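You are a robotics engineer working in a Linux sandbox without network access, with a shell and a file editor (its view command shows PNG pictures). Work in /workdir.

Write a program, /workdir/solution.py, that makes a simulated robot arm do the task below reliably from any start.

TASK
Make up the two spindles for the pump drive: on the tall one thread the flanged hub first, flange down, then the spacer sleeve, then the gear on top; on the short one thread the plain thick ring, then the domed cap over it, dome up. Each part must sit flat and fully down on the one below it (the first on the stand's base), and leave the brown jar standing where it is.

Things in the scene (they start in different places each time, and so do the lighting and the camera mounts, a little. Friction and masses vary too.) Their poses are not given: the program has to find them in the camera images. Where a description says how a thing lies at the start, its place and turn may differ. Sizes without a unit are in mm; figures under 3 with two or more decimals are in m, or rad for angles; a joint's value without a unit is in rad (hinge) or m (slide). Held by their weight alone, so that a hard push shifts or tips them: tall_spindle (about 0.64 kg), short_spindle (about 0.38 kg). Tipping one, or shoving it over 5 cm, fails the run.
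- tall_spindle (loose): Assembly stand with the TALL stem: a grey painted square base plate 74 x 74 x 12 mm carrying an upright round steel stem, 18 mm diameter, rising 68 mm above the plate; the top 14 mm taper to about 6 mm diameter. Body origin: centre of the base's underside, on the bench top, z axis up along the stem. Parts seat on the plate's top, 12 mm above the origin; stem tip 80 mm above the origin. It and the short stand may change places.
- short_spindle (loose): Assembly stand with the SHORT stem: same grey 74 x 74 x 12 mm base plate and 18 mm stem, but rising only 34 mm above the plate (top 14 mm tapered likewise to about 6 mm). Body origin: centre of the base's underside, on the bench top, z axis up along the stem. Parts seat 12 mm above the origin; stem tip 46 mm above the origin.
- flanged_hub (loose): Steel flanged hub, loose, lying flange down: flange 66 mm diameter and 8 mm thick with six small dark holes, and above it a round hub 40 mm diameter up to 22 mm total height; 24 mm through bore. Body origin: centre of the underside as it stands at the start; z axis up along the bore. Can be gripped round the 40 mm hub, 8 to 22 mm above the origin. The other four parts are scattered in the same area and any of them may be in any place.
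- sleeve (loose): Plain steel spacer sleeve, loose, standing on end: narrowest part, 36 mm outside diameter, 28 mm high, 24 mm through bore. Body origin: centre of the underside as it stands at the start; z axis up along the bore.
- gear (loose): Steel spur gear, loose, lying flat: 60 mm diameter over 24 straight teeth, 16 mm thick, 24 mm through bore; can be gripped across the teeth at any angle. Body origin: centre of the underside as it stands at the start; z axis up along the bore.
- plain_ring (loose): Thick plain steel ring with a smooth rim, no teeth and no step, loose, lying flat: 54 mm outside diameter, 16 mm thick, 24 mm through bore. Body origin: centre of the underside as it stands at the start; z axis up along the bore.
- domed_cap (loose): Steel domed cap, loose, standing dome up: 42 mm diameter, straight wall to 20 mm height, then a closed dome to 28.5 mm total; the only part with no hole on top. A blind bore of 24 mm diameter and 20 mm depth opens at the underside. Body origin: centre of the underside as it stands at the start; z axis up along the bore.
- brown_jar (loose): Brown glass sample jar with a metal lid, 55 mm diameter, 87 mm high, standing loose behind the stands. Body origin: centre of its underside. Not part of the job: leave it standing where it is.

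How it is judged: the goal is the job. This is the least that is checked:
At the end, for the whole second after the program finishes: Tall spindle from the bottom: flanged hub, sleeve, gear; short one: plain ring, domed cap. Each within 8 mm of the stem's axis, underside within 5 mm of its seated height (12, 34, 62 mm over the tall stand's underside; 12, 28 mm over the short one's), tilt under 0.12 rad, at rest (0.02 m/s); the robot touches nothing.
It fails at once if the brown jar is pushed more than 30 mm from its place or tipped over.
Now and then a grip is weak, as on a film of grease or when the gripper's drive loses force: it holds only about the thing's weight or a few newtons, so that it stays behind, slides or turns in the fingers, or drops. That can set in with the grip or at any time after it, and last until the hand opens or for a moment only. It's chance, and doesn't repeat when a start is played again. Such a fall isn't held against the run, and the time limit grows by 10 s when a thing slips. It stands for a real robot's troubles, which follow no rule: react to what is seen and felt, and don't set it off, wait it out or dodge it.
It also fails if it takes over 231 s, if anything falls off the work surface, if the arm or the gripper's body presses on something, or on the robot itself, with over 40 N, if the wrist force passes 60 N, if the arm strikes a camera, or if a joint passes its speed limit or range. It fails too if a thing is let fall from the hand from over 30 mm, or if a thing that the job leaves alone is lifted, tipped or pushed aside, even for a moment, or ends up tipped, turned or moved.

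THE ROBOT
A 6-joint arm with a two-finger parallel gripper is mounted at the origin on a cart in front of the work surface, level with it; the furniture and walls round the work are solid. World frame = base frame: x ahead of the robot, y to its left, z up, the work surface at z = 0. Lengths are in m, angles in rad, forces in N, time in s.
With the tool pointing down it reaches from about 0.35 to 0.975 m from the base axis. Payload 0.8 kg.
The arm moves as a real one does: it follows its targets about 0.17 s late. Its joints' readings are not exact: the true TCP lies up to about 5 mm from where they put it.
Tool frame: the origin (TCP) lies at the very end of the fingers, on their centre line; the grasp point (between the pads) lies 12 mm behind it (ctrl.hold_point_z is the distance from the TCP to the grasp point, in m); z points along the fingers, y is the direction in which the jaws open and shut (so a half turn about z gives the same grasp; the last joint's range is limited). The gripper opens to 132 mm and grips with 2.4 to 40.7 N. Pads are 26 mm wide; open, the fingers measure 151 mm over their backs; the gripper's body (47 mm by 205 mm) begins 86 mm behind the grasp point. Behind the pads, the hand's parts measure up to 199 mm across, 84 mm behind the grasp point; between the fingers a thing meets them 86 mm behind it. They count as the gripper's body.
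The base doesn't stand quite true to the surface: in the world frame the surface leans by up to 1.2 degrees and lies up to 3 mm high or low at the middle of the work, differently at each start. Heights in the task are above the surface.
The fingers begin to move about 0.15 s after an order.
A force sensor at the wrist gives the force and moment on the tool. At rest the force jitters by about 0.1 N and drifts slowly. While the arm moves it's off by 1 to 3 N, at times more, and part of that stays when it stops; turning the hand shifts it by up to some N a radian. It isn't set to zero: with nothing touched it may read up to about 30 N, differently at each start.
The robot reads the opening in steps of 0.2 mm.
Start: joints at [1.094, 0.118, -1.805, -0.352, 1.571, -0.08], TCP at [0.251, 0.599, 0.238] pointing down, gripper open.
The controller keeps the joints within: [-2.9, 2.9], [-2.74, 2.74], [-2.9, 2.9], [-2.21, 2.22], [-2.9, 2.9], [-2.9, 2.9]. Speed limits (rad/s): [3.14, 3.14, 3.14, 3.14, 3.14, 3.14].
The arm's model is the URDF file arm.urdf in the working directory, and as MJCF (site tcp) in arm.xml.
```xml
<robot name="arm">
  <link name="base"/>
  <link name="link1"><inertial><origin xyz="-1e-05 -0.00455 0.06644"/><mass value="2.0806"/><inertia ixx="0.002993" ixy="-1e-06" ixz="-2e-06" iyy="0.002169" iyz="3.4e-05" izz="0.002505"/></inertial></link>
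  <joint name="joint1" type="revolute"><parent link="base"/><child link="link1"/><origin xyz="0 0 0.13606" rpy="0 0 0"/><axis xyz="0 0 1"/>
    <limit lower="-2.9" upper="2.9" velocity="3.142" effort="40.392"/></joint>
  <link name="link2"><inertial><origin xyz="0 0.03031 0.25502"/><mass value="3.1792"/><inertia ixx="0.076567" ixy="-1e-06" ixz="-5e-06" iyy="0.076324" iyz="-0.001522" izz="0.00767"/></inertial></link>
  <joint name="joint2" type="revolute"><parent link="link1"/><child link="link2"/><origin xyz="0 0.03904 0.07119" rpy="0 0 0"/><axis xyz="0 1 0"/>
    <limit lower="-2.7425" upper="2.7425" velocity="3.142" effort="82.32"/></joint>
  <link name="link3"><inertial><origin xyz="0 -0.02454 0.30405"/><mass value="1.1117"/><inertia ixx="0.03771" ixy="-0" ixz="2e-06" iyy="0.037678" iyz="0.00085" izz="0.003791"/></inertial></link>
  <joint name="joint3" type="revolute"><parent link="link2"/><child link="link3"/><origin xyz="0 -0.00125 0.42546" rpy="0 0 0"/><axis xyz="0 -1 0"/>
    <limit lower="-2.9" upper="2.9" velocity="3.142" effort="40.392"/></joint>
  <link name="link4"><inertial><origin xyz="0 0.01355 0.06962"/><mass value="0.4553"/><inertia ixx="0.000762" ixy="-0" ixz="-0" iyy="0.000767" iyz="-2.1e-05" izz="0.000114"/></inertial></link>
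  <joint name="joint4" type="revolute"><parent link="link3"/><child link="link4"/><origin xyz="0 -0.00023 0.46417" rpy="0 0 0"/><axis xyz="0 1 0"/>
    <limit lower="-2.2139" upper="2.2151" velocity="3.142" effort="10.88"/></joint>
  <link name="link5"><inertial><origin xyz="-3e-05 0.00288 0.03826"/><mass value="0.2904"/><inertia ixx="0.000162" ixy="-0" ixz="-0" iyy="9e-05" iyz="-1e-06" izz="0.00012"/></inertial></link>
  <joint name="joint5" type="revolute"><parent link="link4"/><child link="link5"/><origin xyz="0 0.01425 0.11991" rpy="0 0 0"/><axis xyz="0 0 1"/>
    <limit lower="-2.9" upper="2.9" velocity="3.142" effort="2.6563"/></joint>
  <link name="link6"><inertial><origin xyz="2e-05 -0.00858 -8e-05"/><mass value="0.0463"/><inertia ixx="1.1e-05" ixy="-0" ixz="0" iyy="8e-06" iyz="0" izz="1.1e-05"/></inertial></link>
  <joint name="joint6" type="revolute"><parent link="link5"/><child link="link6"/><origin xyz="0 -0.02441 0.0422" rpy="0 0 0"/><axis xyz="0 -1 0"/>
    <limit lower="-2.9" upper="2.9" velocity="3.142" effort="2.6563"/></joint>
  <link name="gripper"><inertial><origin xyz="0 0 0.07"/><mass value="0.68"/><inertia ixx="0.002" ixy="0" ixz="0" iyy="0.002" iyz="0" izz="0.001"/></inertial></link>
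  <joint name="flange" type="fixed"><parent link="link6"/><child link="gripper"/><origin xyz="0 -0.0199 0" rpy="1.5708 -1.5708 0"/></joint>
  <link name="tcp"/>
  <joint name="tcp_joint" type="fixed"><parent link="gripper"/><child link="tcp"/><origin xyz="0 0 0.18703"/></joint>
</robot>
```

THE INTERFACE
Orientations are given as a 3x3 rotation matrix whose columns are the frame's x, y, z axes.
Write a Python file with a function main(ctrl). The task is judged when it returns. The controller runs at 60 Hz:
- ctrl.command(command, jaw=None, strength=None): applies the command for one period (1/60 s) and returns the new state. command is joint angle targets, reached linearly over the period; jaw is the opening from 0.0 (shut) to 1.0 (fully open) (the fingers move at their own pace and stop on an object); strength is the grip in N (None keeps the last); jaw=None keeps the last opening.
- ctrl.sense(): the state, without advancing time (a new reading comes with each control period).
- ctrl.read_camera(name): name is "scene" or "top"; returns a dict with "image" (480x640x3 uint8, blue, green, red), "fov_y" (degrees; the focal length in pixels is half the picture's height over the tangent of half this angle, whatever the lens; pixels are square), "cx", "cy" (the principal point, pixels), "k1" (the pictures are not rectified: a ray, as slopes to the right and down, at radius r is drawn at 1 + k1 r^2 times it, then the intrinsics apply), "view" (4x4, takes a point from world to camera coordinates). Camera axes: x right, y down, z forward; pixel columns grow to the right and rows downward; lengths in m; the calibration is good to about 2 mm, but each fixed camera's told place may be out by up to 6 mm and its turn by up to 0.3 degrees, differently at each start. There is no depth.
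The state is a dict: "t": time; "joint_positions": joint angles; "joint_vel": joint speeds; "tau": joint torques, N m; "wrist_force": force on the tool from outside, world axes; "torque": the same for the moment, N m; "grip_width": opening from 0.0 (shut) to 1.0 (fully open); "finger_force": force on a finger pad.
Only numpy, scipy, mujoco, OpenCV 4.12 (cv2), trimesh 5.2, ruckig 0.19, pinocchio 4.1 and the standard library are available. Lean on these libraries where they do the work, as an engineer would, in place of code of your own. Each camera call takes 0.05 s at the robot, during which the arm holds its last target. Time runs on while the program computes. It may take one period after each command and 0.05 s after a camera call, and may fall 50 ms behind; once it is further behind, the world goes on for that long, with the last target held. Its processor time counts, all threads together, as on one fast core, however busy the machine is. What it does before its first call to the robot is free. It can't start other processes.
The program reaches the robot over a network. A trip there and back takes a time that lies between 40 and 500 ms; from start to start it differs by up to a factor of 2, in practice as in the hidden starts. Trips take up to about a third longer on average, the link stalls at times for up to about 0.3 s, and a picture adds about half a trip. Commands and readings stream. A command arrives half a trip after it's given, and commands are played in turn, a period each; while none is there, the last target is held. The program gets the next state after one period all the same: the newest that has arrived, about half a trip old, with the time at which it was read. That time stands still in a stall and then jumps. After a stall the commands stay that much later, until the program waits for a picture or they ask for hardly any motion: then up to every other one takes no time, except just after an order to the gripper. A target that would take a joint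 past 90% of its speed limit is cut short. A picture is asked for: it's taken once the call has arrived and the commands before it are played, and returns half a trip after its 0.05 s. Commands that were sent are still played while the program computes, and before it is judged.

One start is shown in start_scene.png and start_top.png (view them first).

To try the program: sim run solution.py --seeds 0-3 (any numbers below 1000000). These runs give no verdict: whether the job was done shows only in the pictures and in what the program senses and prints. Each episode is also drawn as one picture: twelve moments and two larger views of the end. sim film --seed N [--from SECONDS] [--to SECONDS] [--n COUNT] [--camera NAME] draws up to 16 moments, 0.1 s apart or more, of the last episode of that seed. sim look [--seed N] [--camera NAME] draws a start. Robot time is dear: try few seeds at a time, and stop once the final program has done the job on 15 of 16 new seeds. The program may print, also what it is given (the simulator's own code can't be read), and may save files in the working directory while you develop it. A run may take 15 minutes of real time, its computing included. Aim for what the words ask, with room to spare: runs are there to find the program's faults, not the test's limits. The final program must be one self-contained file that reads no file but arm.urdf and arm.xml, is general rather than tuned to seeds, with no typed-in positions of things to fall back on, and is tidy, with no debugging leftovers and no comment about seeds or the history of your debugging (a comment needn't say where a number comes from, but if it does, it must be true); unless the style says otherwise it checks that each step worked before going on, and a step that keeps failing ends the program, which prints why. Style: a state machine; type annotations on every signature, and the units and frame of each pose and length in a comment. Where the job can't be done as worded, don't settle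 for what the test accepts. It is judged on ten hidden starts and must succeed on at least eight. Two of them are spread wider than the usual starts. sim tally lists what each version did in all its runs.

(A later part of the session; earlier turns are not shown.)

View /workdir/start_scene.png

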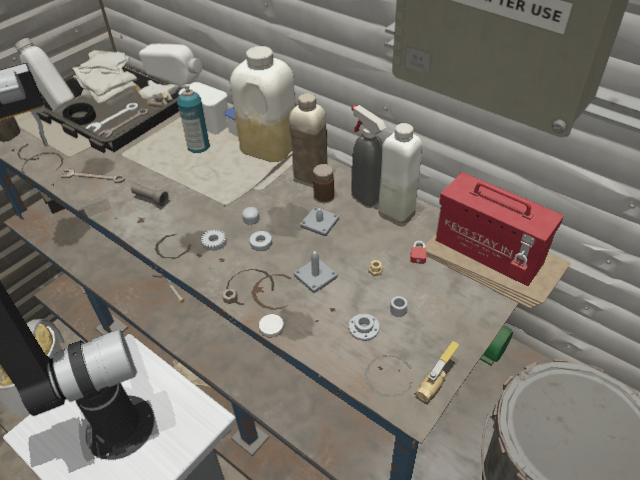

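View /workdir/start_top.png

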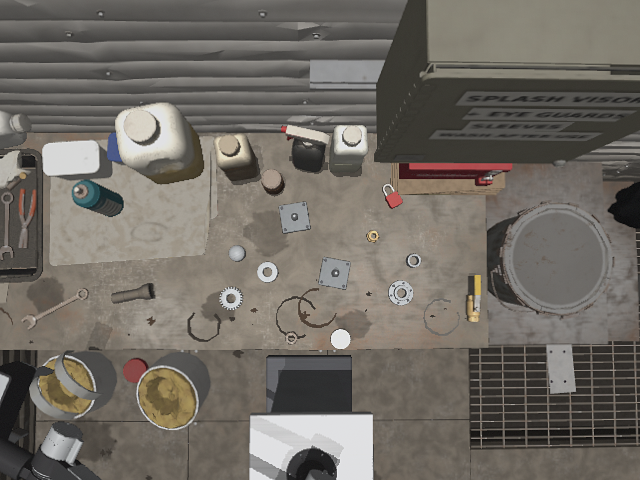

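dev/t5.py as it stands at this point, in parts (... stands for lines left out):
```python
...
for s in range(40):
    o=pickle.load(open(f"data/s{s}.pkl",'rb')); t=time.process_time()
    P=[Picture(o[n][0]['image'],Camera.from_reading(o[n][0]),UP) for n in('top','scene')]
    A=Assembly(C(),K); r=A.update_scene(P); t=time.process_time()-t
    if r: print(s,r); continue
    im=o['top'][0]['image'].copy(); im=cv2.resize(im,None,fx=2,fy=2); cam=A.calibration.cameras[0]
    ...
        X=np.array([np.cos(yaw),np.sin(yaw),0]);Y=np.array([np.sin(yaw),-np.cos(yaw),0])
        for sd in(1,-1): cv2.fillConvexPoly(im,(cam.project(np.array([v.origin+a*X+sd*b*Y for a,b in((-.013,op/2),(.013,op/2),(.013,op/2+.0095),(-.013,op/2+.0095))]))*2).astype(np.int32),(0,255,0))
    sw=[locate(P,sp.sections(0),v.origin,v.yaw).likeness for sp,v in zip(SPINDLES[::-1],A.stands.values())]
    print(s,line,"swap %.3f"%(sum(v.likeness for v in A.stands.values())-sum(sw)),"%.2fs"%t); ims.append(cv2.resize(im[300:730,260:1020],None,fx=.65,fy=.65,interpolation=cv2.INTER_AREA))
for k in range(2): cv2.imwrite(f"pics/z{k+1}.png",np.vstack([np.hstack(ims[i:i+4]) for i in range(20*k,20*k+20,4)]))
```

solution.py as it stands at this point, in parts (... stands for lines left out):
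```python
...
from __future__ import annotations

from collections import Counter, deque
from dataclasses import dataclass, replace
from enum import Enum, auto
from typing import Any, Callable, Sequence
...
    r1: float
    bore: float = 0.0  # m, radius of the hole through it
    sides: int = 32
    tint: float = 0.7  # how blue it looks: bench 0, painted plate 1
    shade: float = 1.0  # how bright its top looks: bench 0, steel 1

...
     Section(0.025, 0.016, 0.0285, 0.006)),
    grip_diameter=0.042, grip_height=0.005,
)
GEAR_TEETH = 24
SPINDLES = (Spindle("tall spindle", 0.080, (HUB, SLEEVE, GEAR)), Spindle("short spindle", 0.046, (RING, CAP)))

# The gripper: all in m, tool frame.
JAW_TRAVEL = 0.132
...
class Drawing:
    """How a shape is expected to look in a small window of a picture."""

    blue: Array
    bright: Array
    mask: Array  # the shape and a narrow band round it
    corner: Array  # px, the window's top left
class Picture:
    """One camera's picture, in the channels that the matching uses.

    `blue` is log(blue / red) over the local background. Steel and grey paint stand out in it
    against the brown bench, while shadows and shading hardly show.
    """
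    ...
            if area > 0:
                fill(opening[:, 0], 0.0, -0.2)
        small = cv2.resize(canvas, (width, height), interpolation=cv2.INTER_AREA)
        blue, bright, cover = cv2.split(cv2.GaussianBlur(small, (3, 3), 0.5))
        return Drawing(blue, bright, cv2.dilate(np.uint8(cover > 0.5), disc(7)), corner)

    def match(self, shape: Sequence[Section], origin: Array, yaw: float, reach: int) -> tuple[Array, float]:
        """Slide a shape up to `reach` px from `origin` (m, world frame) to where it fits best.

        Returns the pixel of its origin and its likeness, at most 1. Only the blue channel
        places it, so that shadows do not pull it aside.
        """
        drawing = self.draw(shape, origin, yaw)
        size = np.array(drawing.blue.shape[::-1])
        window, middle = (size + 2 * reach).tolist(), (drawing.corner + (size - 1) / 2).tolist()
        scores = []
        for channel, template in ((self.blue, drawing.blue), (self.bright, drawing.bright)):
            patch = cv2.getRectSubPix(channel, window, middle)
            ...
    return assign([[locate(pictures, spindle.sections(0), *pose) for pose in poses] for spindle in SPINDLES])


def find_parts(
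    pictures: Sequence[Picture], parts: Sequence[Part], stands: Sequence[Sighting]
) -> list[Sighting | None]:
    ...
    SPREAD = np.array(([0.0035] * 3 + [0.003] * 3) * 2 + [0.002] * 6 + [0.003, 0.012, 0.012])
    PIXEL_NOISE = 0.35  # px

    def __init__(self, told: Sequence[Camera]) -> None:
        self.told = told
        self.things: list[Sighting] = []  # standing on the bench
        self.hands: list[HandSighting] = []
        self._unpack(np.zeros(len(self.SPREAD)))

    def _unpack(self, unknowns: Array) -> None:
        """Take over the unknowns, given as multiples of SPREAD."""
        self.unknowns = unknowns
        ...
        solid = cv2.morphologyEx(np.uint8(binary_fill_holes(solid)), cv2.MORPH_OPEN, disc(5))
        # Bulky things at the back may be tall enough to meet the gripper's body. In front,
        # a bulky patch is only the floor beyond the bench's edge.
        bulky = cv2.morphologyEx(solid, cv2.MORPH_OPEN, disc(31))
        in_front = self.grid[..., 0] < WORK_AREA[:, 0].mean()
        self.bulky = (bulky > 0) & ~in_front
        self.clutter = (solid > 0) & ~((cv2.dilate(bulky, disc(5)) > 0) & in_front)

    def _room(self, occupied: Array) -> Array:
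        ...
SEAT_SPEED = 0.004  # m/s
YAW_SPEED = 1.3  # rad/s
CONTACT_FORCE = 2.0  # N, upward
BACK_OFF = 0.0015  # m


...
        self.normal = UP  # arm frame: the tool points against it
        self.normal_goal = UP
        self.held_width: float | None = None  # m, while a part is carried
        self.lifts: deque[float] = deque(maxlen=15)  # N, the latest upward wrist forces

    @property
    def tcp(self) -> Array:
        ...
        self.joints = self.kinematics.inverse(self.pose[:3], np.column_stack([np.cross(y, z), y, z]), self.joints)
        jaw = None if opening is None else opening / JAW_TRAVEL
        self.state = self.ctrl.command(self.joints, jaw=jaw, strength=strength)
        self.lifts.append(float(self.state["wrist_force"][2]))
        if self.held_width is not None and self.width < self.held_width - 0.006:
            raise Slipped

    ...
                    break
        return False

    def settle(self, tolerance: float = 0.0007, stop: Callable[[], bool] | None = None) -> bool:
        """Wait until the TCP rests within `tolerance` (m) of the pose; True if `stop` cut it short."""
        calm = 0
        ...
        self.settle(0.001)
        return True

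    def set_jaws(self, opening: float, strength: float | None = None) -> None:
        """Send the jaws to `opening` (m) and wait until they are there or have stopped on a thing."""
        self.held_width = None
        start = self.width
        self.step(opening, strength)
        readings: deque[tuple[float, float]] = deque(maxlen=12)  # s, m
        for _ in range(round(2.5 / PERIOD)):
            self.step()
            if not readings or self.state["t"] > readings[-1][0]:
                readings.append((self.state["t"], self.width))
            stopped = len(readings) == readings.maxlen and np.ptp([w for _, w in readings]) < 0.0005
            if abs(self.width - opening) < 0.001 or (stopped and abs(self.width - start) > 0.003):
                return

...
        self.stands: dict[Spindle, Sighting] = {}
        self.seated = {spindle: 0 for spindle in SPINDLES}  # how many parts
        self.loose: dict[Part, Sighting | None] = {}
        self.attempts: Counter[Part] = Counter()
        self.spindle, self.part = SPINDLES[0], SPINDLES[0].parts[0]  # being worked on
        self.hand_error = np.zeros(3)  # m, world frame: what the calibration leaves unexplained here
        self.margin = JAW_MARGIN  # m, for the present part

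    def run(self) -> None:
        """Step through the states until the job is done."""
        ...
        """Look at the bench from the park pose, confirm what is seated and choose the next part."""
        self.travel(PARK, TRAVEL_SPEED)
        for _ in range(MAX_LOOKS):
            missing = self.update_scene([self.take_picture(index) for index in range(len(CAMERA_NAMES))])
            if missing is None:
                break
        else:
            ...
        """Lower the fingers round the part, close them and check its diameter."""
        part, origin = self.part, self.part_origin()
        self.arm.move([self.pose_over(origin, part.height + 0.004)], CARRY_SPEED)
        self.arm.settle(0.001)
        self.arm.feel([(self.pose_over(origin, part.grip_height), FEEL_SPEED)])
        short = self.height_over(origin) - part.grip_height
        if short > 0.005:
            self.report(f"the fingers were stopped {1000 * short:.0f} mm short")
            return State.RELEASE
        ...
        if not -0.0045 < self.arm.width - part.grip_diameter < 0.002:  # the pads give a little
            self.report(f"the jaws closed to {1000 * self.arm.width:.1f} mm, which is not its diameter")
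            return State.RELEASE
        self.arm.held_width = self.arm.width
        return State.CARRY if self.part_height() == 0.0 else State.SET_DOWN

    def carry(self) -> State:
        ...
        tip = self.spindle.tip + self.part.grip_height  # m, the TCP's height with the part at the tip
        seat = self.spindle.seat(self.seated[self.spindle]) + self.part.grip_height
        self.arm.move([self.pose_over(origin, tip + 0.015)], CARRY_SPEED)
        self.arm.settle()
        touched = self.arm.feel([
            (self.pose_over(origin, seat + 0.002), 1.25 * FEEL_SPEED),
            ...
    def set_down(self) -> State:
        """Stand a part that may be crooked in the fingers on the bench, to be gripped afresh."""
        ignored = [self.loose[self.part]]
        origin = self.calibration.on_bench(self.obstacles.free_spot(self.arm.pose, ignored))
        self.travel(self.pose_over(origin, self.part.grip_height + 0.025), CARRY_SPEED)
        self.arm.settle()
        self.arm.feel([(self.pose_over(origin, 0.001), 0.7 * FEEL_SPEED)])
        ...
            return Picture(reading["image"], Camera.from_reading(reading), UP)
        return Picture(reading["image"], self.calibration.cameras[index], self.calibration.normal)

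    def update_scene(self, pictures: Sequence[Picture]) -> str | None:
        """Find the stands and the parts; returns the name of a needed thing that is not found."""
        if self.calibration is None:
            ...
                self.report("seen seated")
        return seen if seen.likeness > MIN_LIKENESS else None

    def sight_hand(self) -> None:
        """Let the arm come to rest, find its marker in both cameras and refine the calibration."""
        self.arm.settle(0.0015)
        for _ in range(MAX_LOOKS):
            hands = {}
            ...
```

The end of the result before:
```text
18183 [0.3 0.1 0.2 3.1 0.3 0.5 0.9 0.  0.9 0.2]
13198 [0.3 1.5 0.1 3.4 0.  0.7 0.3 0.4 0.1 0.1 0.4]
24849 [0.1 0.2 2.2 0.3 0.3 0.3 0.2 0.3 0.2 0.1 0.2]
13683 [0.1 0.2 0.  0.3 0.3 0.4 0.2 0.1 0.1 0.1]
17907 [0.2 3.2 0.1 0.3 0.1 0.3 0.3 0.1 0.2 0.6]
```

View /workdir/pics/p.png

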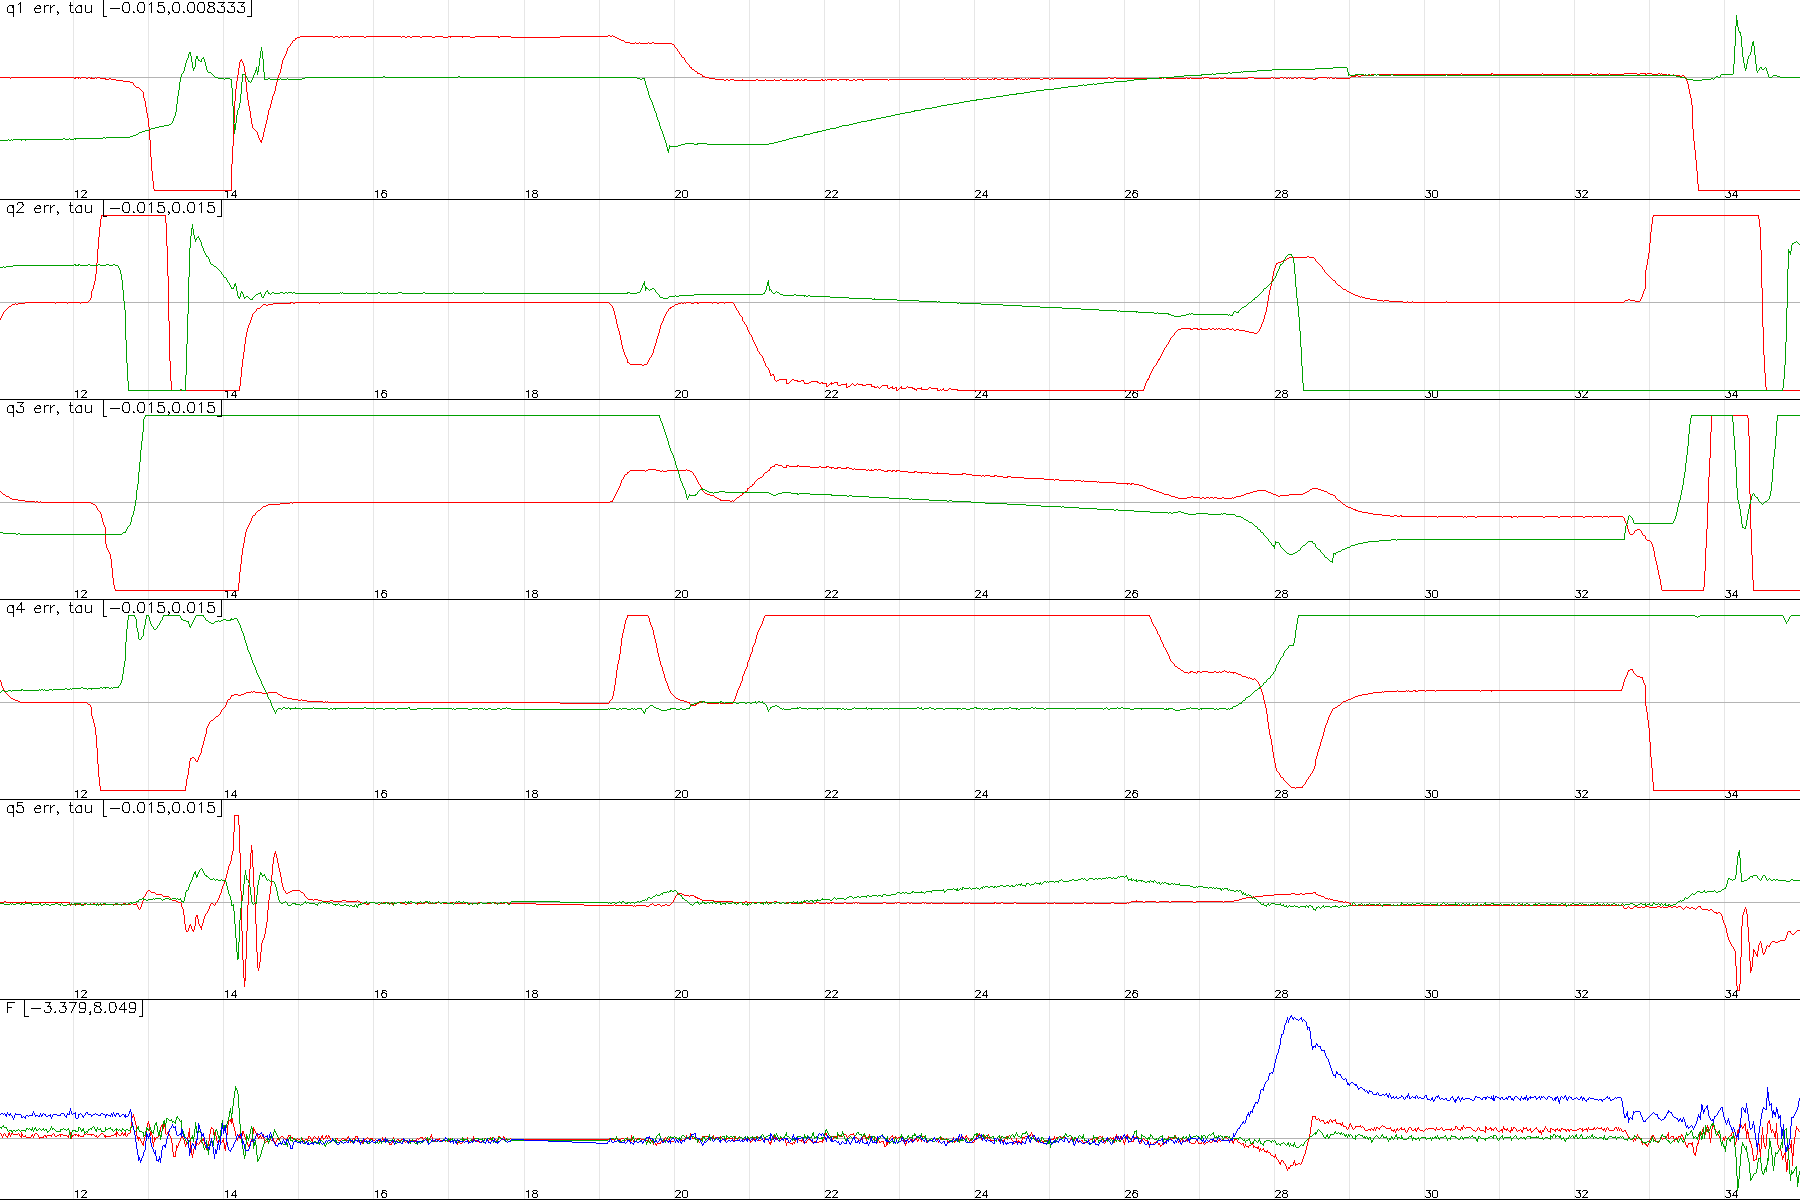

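```bash
cd /workdir; python - <<'E'
s=open('solution.py').read()
def between(a,b,new):
    global s
    i=s.index(a); j=s.index(b,i); s=s[:i]+new+s[j:]
def rep(a,b):
    global s
    assert s.count(a)==1,(a,s.count(a)); s=s.replace(a,b)

between("    def settle(","    def set_jaws(",'''    def settle(self, stop: Callable[[], bool] | None = None) -> bool:
        """Wait until the tool is at rest at the pose; True if `stop` cut it short.

        Joint friction can leave it a few mm off, which the servos trim on the next slow move.
        """
        start = self.state["t"]
        for _ in range(round(5.0 / PERIOD)):
            self.step()
            if stop is not None and stop():
                return True
            tolerance = 0.0007 if self.state["t"] - start < LONGEST_DELAY else 0.010  # m
            still = np.ptp([state["joint_positions"] for state in self.recent], axis=0).max() < 0.0012
            if still and np.linalg.norm(self.tcp - self.pose[:3]) < tolerance:
                return False
        raise Abort("the arm does not come to rest at its target")

    def feel(self, legs: Sequence[tuple[Array, float]]) -> bool:
        """From rest, descend through (pose, speed in m/s) legs; True if a contact ended that.

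        After a contact the tool backs off by BACK_OFF, slowly, so that the servos unload.
        """
        unloaded = np.median([state["wrist_force"][2] for state in self.recent])

        def touching() -> bool:
            return all(self.recent[-i]["wrist_force"][2] - unloaded > CONTACT_FORCE for i in (1, 2, 3))

        if not any(self.move([pose], speed, touching) for pose, speed in legs) and not self.settle(touching):
            return False
        contact = np.append(self.pose[:2], [self.tcp[2], self.pose[3]])
        self.move([contact], TRAVEL_SPEED)
        self.move([contact + [0.0, 0.0, BACK_OFF, 0.0]], SEAT_SPEED)
        return True

''')
between("        readings: deque","\n\n# ---",'''        for _ in range(round(2.5 / PERIOD)):
            self.step()
            stopped = np.ptp([state["grip_width"] for state in self.recent]) * JAW_TRAVEL < 0.0005
            if abs(self.width - opening) < 0.001 or (stopped and abs(self.width - start) > 0.003):
                return
''')
rep("        self.lifts: deque[float] = deque(maxlen=15)  # N, the latest upward wrist forces\n","        self.recent: deque[dict[str, Any]] = deque([self.state], maxlen=12)  # the latest distinct states\n")
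rep('''        self.lifts.append(float(self.state["wrist_force"][2]))
''','''        if self.state["t"] > self.recent[-1]["t"]:
            self.recent.append(dict(self.state))
''')
rep("BACK_OFF = 0.0015  # m","BACK_OFF = 0.003  # m\nLONGEST_DELAY = 1.0  # s, from a command until the readings show it carried out")
s=s.replace("self.arm.settle(0.001)","self.arm.settle()").replace("self.arm.settle(0.0015)","self.arm.settle()")
rep("if short > 0.005:","if short > BACK_OFF + 0.003:")
rep('''        self.arm.held_width = self.arm.width
''','''        if self.arm.state["finger_force"] < GRIP_FORCE / 2:
            self.report("the grip is weak")
            return State.RELEASE
        self.arm.held_width = self.arm.width
''')
rep("        self.margin = JAW_MARGIN  # m, for the present part\n","")

# jar
rep("GEAR_TEETH = 24\n","GEAR_TEETH = 24\nJAR = (Section(0.0, 0.0275, 0.075, 0.0275, tint=1.0), Section(0.075, 0.025, 0.087, 0.025, tint=0.35, shade=0.4))\n")
rep("tint: float = 0.7  # how blue it looks: bench 0, painted plate 1","tint: float = 0.7  # how far its colour is from the bench's: bench 0, painted plate 1")
between("    `blue` is log","    def draw(",'''    `hue` is log(blue / red), in which shadows and shading hardly show. `tint` is its excess
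    over the local background: steel and grey paint stand out in it against the brown bench.
    """

    def __init__(self, image: Array, camera: Camera, normal: Array) -> None:
        """`normal` is the bench's unit normal (world frame), along which things stand."""
        self.camera, self.normal = camera, normal
        logs = np.log(image.astype(np.float32) + 8)
        self.bright = logs.mean(2)
        hue = logs[..., 0] - logs[..., 2]
        background = cv2.medianBlur(np.clip(hue * 250 + 160, 0, 255).astype(np.uint8), 81)
        self.hue, self.excess = hue, hue - (background.astype(np.float32) - 160) / 250
        self.tint = np.clip(self.excess, -0.02, 0.3)

    def for_brown(self) -> Picture:
        """The same picture, with brown things standing out in place of bluish ones."""
        picture = copy(self)
        picture.tint = np.clip(-self.excess, -0.02, 0.3)
        return picture

''')
s=s.replace("self.blue","self.tint").replace("drawing.blue","drawing.tint").replace("    blue: Array\n","    tint: Array\n").replace("blue, bright, cover","tint, bright, cover").replace("Drawing(blue,","Drawing(tint,").replace("Only the blue channel","Only the tint")
rep("from dataclasses","from copy import copy\nfrom dataclasses")
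between("def find_parts(","\n\n# ---",'''def find_parts(pictures: Sequence[Picture], parts: Sequence[Part], others: Sequence[Sighting]) -> list[Sighting | None]:
    """Find parts lying loose, anywhere but in the places of the `others`."""
    options = []
    for part in parts:
        options.append([])
        for guess, _ in pictures[0].search(part.sections, 6):
            if all(np.linalg.norm((guess - other.origin)[:2]) > SAME_PLACE for other in others):
                seen = locate(pictures, part.sections, guess)
                wrong_rim = pictures[0].shows_teeth(seen.origin) != part.toothed
                options[-1].append(replace(seen, likeness=seen.likeness - 0.15 * wrong_rim))
    return assign(options)


def find_jar(pictures: Sequence[Picture]) -> Sighting | None:
    """Find the jar, if it stands in plain view of both cameras."""
    pictures = [picture.for_brown() for picture in pictures]
    return assign([[locate(pictures, JAR, guess) for guess, _ in pictures[0].search(JAR, 6)]])[0]
''')
between("    def update_scene(","    def sight_hand(",'''    def learn_scene(self, pictures: Sequence[Picture]) -> str | None:
        """Identify everything at the start and fit the bench; returns the name of a thing not found."""
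        stands = find_stands(pictures)
        if any(stand is None for stand in stands):
            return "two stands"
        parts = [part for spindle in SPINDLES for part in spindle.parts]
        loose = find_parts(pictures, parts, stands)
        for part, seen in zip(parts, loose):
            if seen is None:
                return part.name
        self.stands = dict(zip(SPINDLES, stands))
        self.lookalikes = [seen for seen in find_parts(pictures, parts, stands + loose) if seen is not None]
        self.calibration = Calibration([picture.camera for picture in pictures], stands + loose)
        for picture, camera in zip(pictures, self.calibration.cameras):
            picture.camera, picture.normal = camera, self.calibration.normal
        return self.update_scene(pictures)

    def update_scene(self, pictures: Sequence[Picture]) -> str | None:
        """Find the stands and the parts again; returns the name of a needed thing not found."""
        stuck: dict[Part, Sighting] = {}
        for spindle in SPINDLES:
            stand, gap = self.inspect_stand(pictures, spindle)
            if stand.likeness < MIN_LIKENESS:
                return spindle.name
            self.stands[spindle] = stand
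            if gap == 0.0:
                self.seated[spindle] += 1
                self.report("seen seated")
            elif gap is not None:
                origin = stand.origin + (spindle.seat(self.seated[spindle]) + gap) * self.calibration.normal
                pixels = tuple(picture.camera.project(origin) for picture in pictures)
                stuck[self.part] = replace(stand, shape=self.part.sections, pixels=pixels, origin=origin)
                self.report("seen stuck above its seat")
        stands = list(self.stands.values())
        parts = [part for spindle in SPINDLES for part in spindle.parts[self.seated[spindle]:]]
        self.loose = dict(zip(parts, find_parts(pictures, parts, stands + self.lookalikes))) | stuck
        if parts and self.loose[parts[0]] is None:
            return parts[0].name
        jar = find_jar(pictures)
        jars = [jar] if jar is not None and abs(self.calibration.height_of(jar)) < 0.008 else []
        things = stands + jars + [seen for seen in self.loose.values() if seen is not None]
        self.obstacles = ObstacleMap(pictures, self.calibration, things)
        return None

    def inspect_stand(self, pictures: Sequence[Picture], spindle: Spindle) -> tuple[Sighting, float | None]:
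        """Find a stand again, with the present part's height over its seat (m) if it is on this stem."""
        last, count = self.stands[spindle], self.seated[spindle]
        shapes: dict[float | None, list[Section]] = {None: spindle.sections(count)}
        if self.attempts[self.part] and spindle.parts[count:count + 1] == (self.part,):
            shapes |= {gap: spindle.sections(count + 1, gap) for gap in (0.0, 0.008, 0.016)}
        origin = self.calibration.origin_of(last)
        fits = [(locate(pictures, shape, origin, last.yaw), gap) for gap, shape in shapes.items()]
        return max(fits, key=lambda fit: fit[0].likeness)

''')
rep('''            missing = self.update_scene([self.take_picture(index) for index in range(len(CAMERA_NAMES))])
''','''            pictures = [self.take_picture(index) for index in range(len(CAMERA_NAMES))]
            missing = self.learn_scene(pictures) if self.calibration is None else self.update_scene(pictures)
''')
rep("        self.attempts: Counter","        self.lookalikes: list[Sighting] = []  # things of the bench that resemble a part\n        self.attempts: Counter")
between("    def __init__(self, told","    def _unpack",'''    def __init__(self, told: Sequence[Camera], things: Sequence[Sighting]) -> None:
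        """Start from the cameras' own calibrations and from `things` that stand on the bench."""
        self.told, self.things = told, things
        self.hands: list[HandSighting] = []
        self._unpack(np.zeros(len(self.SPREAD)))
        self.refit()

''')
rep("bulky = cv2.morphologyEx(solid, cv2.MORPH_OPEN, disc(31))","bulky = cv2.morphologyEx(solid, cv2.MORPH_OPEN, disc(31))")
rep("        self.bulky = (bulky > 0) & ~in_front\n","""        merged = cv2.morphologyEx(np.uint8((parallax > 0.15) & ~known & ~in_front), cv2.MORPH_CLOSE, disc(9))
        self.bulky = cv2.morphologyEx(merged, cv2.MORPH_OPEN, disc(29)) > 0
""")
rep("        self.obstacles.free_spot","") if False else None
open('solution.py','w').write(s)
t=open('dev/t5.py').read().replace("A.update_scene(P)","A.learn_scene(P)").replace('    line=""','''    px=(cam.project(A.calibration.on_bench(A.obstacles.grid[A.obstacles.bulky]))*2).astype(int); im[px[:,1],px[:,0]]=(255,0,0)
    j=find_jar(P); line="jar %s "%(None if j is None else np.round([j.likeness,A.calibration.height_of(j)*1e3],2))+str(np.round([l.likeness for l in A.lookalikes],2))
    if j: cv2.circle(im,(cam.project(j.origin)*2).astype(int),22,(255,255,0),2)''').replace("im[300:730","im[250:680")
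open('dev/t5.py','w').write(t)
E
python dev/t5.py | sed 's/|.*swap/ swap/'
```

View /workdir/pics/z2.png

```text
0 jar [0.76 2.02] [0.64] swap 0.072 1.66s
1 jar [ 0.75 -0.56] [0.65] swap 0.060 1.66s
2 jar [0.74 1.33] [0.67] swap 0.063 1.49s
3 jar [0.69 0.66] [0.65] swap 0.077 1.42s
4 jar [ 0.7  -1.11] [0.65] swap 0.049 1.41s
5 jar [ 0.71 -0.08] [0.67] swap 0.041 1.44s
6 jar [0.71 0.65] [0.68] swap 0.058 1.39s
7 jar [0.71 0.87] [0.68] swap 0.041 1.38s
8 jar [0.72 0.29] [0.69] swap 0.056 1.42s
9 jar [ 0.75 -1.05] [0.67] swap 0.060 1.40s
10 jar [0.71 0.22] [0.67] swap 0.052 1.43s
11 jar [0.71 0.56] [0.66] swap 0.028 1.43s
12 jar [0.67 3.37] [0.66] swap 0.046 1.54s
13 jar [0.71 0.04] [0.65] swap 0.047 1.52s
14 jar [0.67 0.42] [0.65] swap 0.029 1.44s
15 jar [ 0.69 -0.98] [0.66] swap 0.059 1.44s
16 jar [ 0.71 -1.01] [0.67] swap 0.066 1.88s
17 jar [ 0.74 -0.77] [0.65] swap 0.033 1.71s
18 jar [ 0.63 -0.53] [0.65] swap 0.039 1.43s
19 jar [0.71 0.79] [0.66] swap 0.048 1.44s
20 jar [0.72 1.84] [0.62] swap 0.029 1.45s
21 jar [ 0.72 -0.89] [0.67] swap 0.036 1.43s
22 jar [0.7  0.11] [0.67] swap 0.056 1.91s
23 jar [0.81 1.03] [0.68] swap 0.043 2.12s
24 jar [ 0.73 -0.53] [0.67] swap 0.065 2.22s
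25 jar [ 0.77 -0.82] [0.68] swap 0.041 2.15s
26 jar [ 0.71 -0.  ] [0.65] swap 0.047 2.20s
27 jar [ 0.73 -0.36] [0.65] swap 0.058 2.15s
28 jar [0.75 0.36] [0.67] swap 0.062 2.15s
29 jar [ 0.71 -0.1 ] [0.65] swap 0.052 2.31s
30 jar [0.75 0.35] [0.65] swap 0.049 2.38s
31 jar [0.77 2.39] [0.67] swap 0.042 2.24s
32 jar [0.71 1.98] [0.65] swap 0.043 2.33s
33 jar [ 0.76 -0.67] [0.63] swap 0.030 2.21s
34 jar [ 0.67 -5.99] [0.69] swap 0.040 2.03s
35 jar [ 0.7  -2.57] [0.65] swap 0.038 1.88s
36 jar [ 0.73 -1.69] [0.67] swap 0.060 2.27s
37 jar [0.71 1.05] [0.67] swap 0.042 2.28s
38 jar [ 0.72 -0.68] [0.66] swap 0.074 2.31s
39 jar [0.7  1.29] [0.66] swap 0.065 2.10s
```

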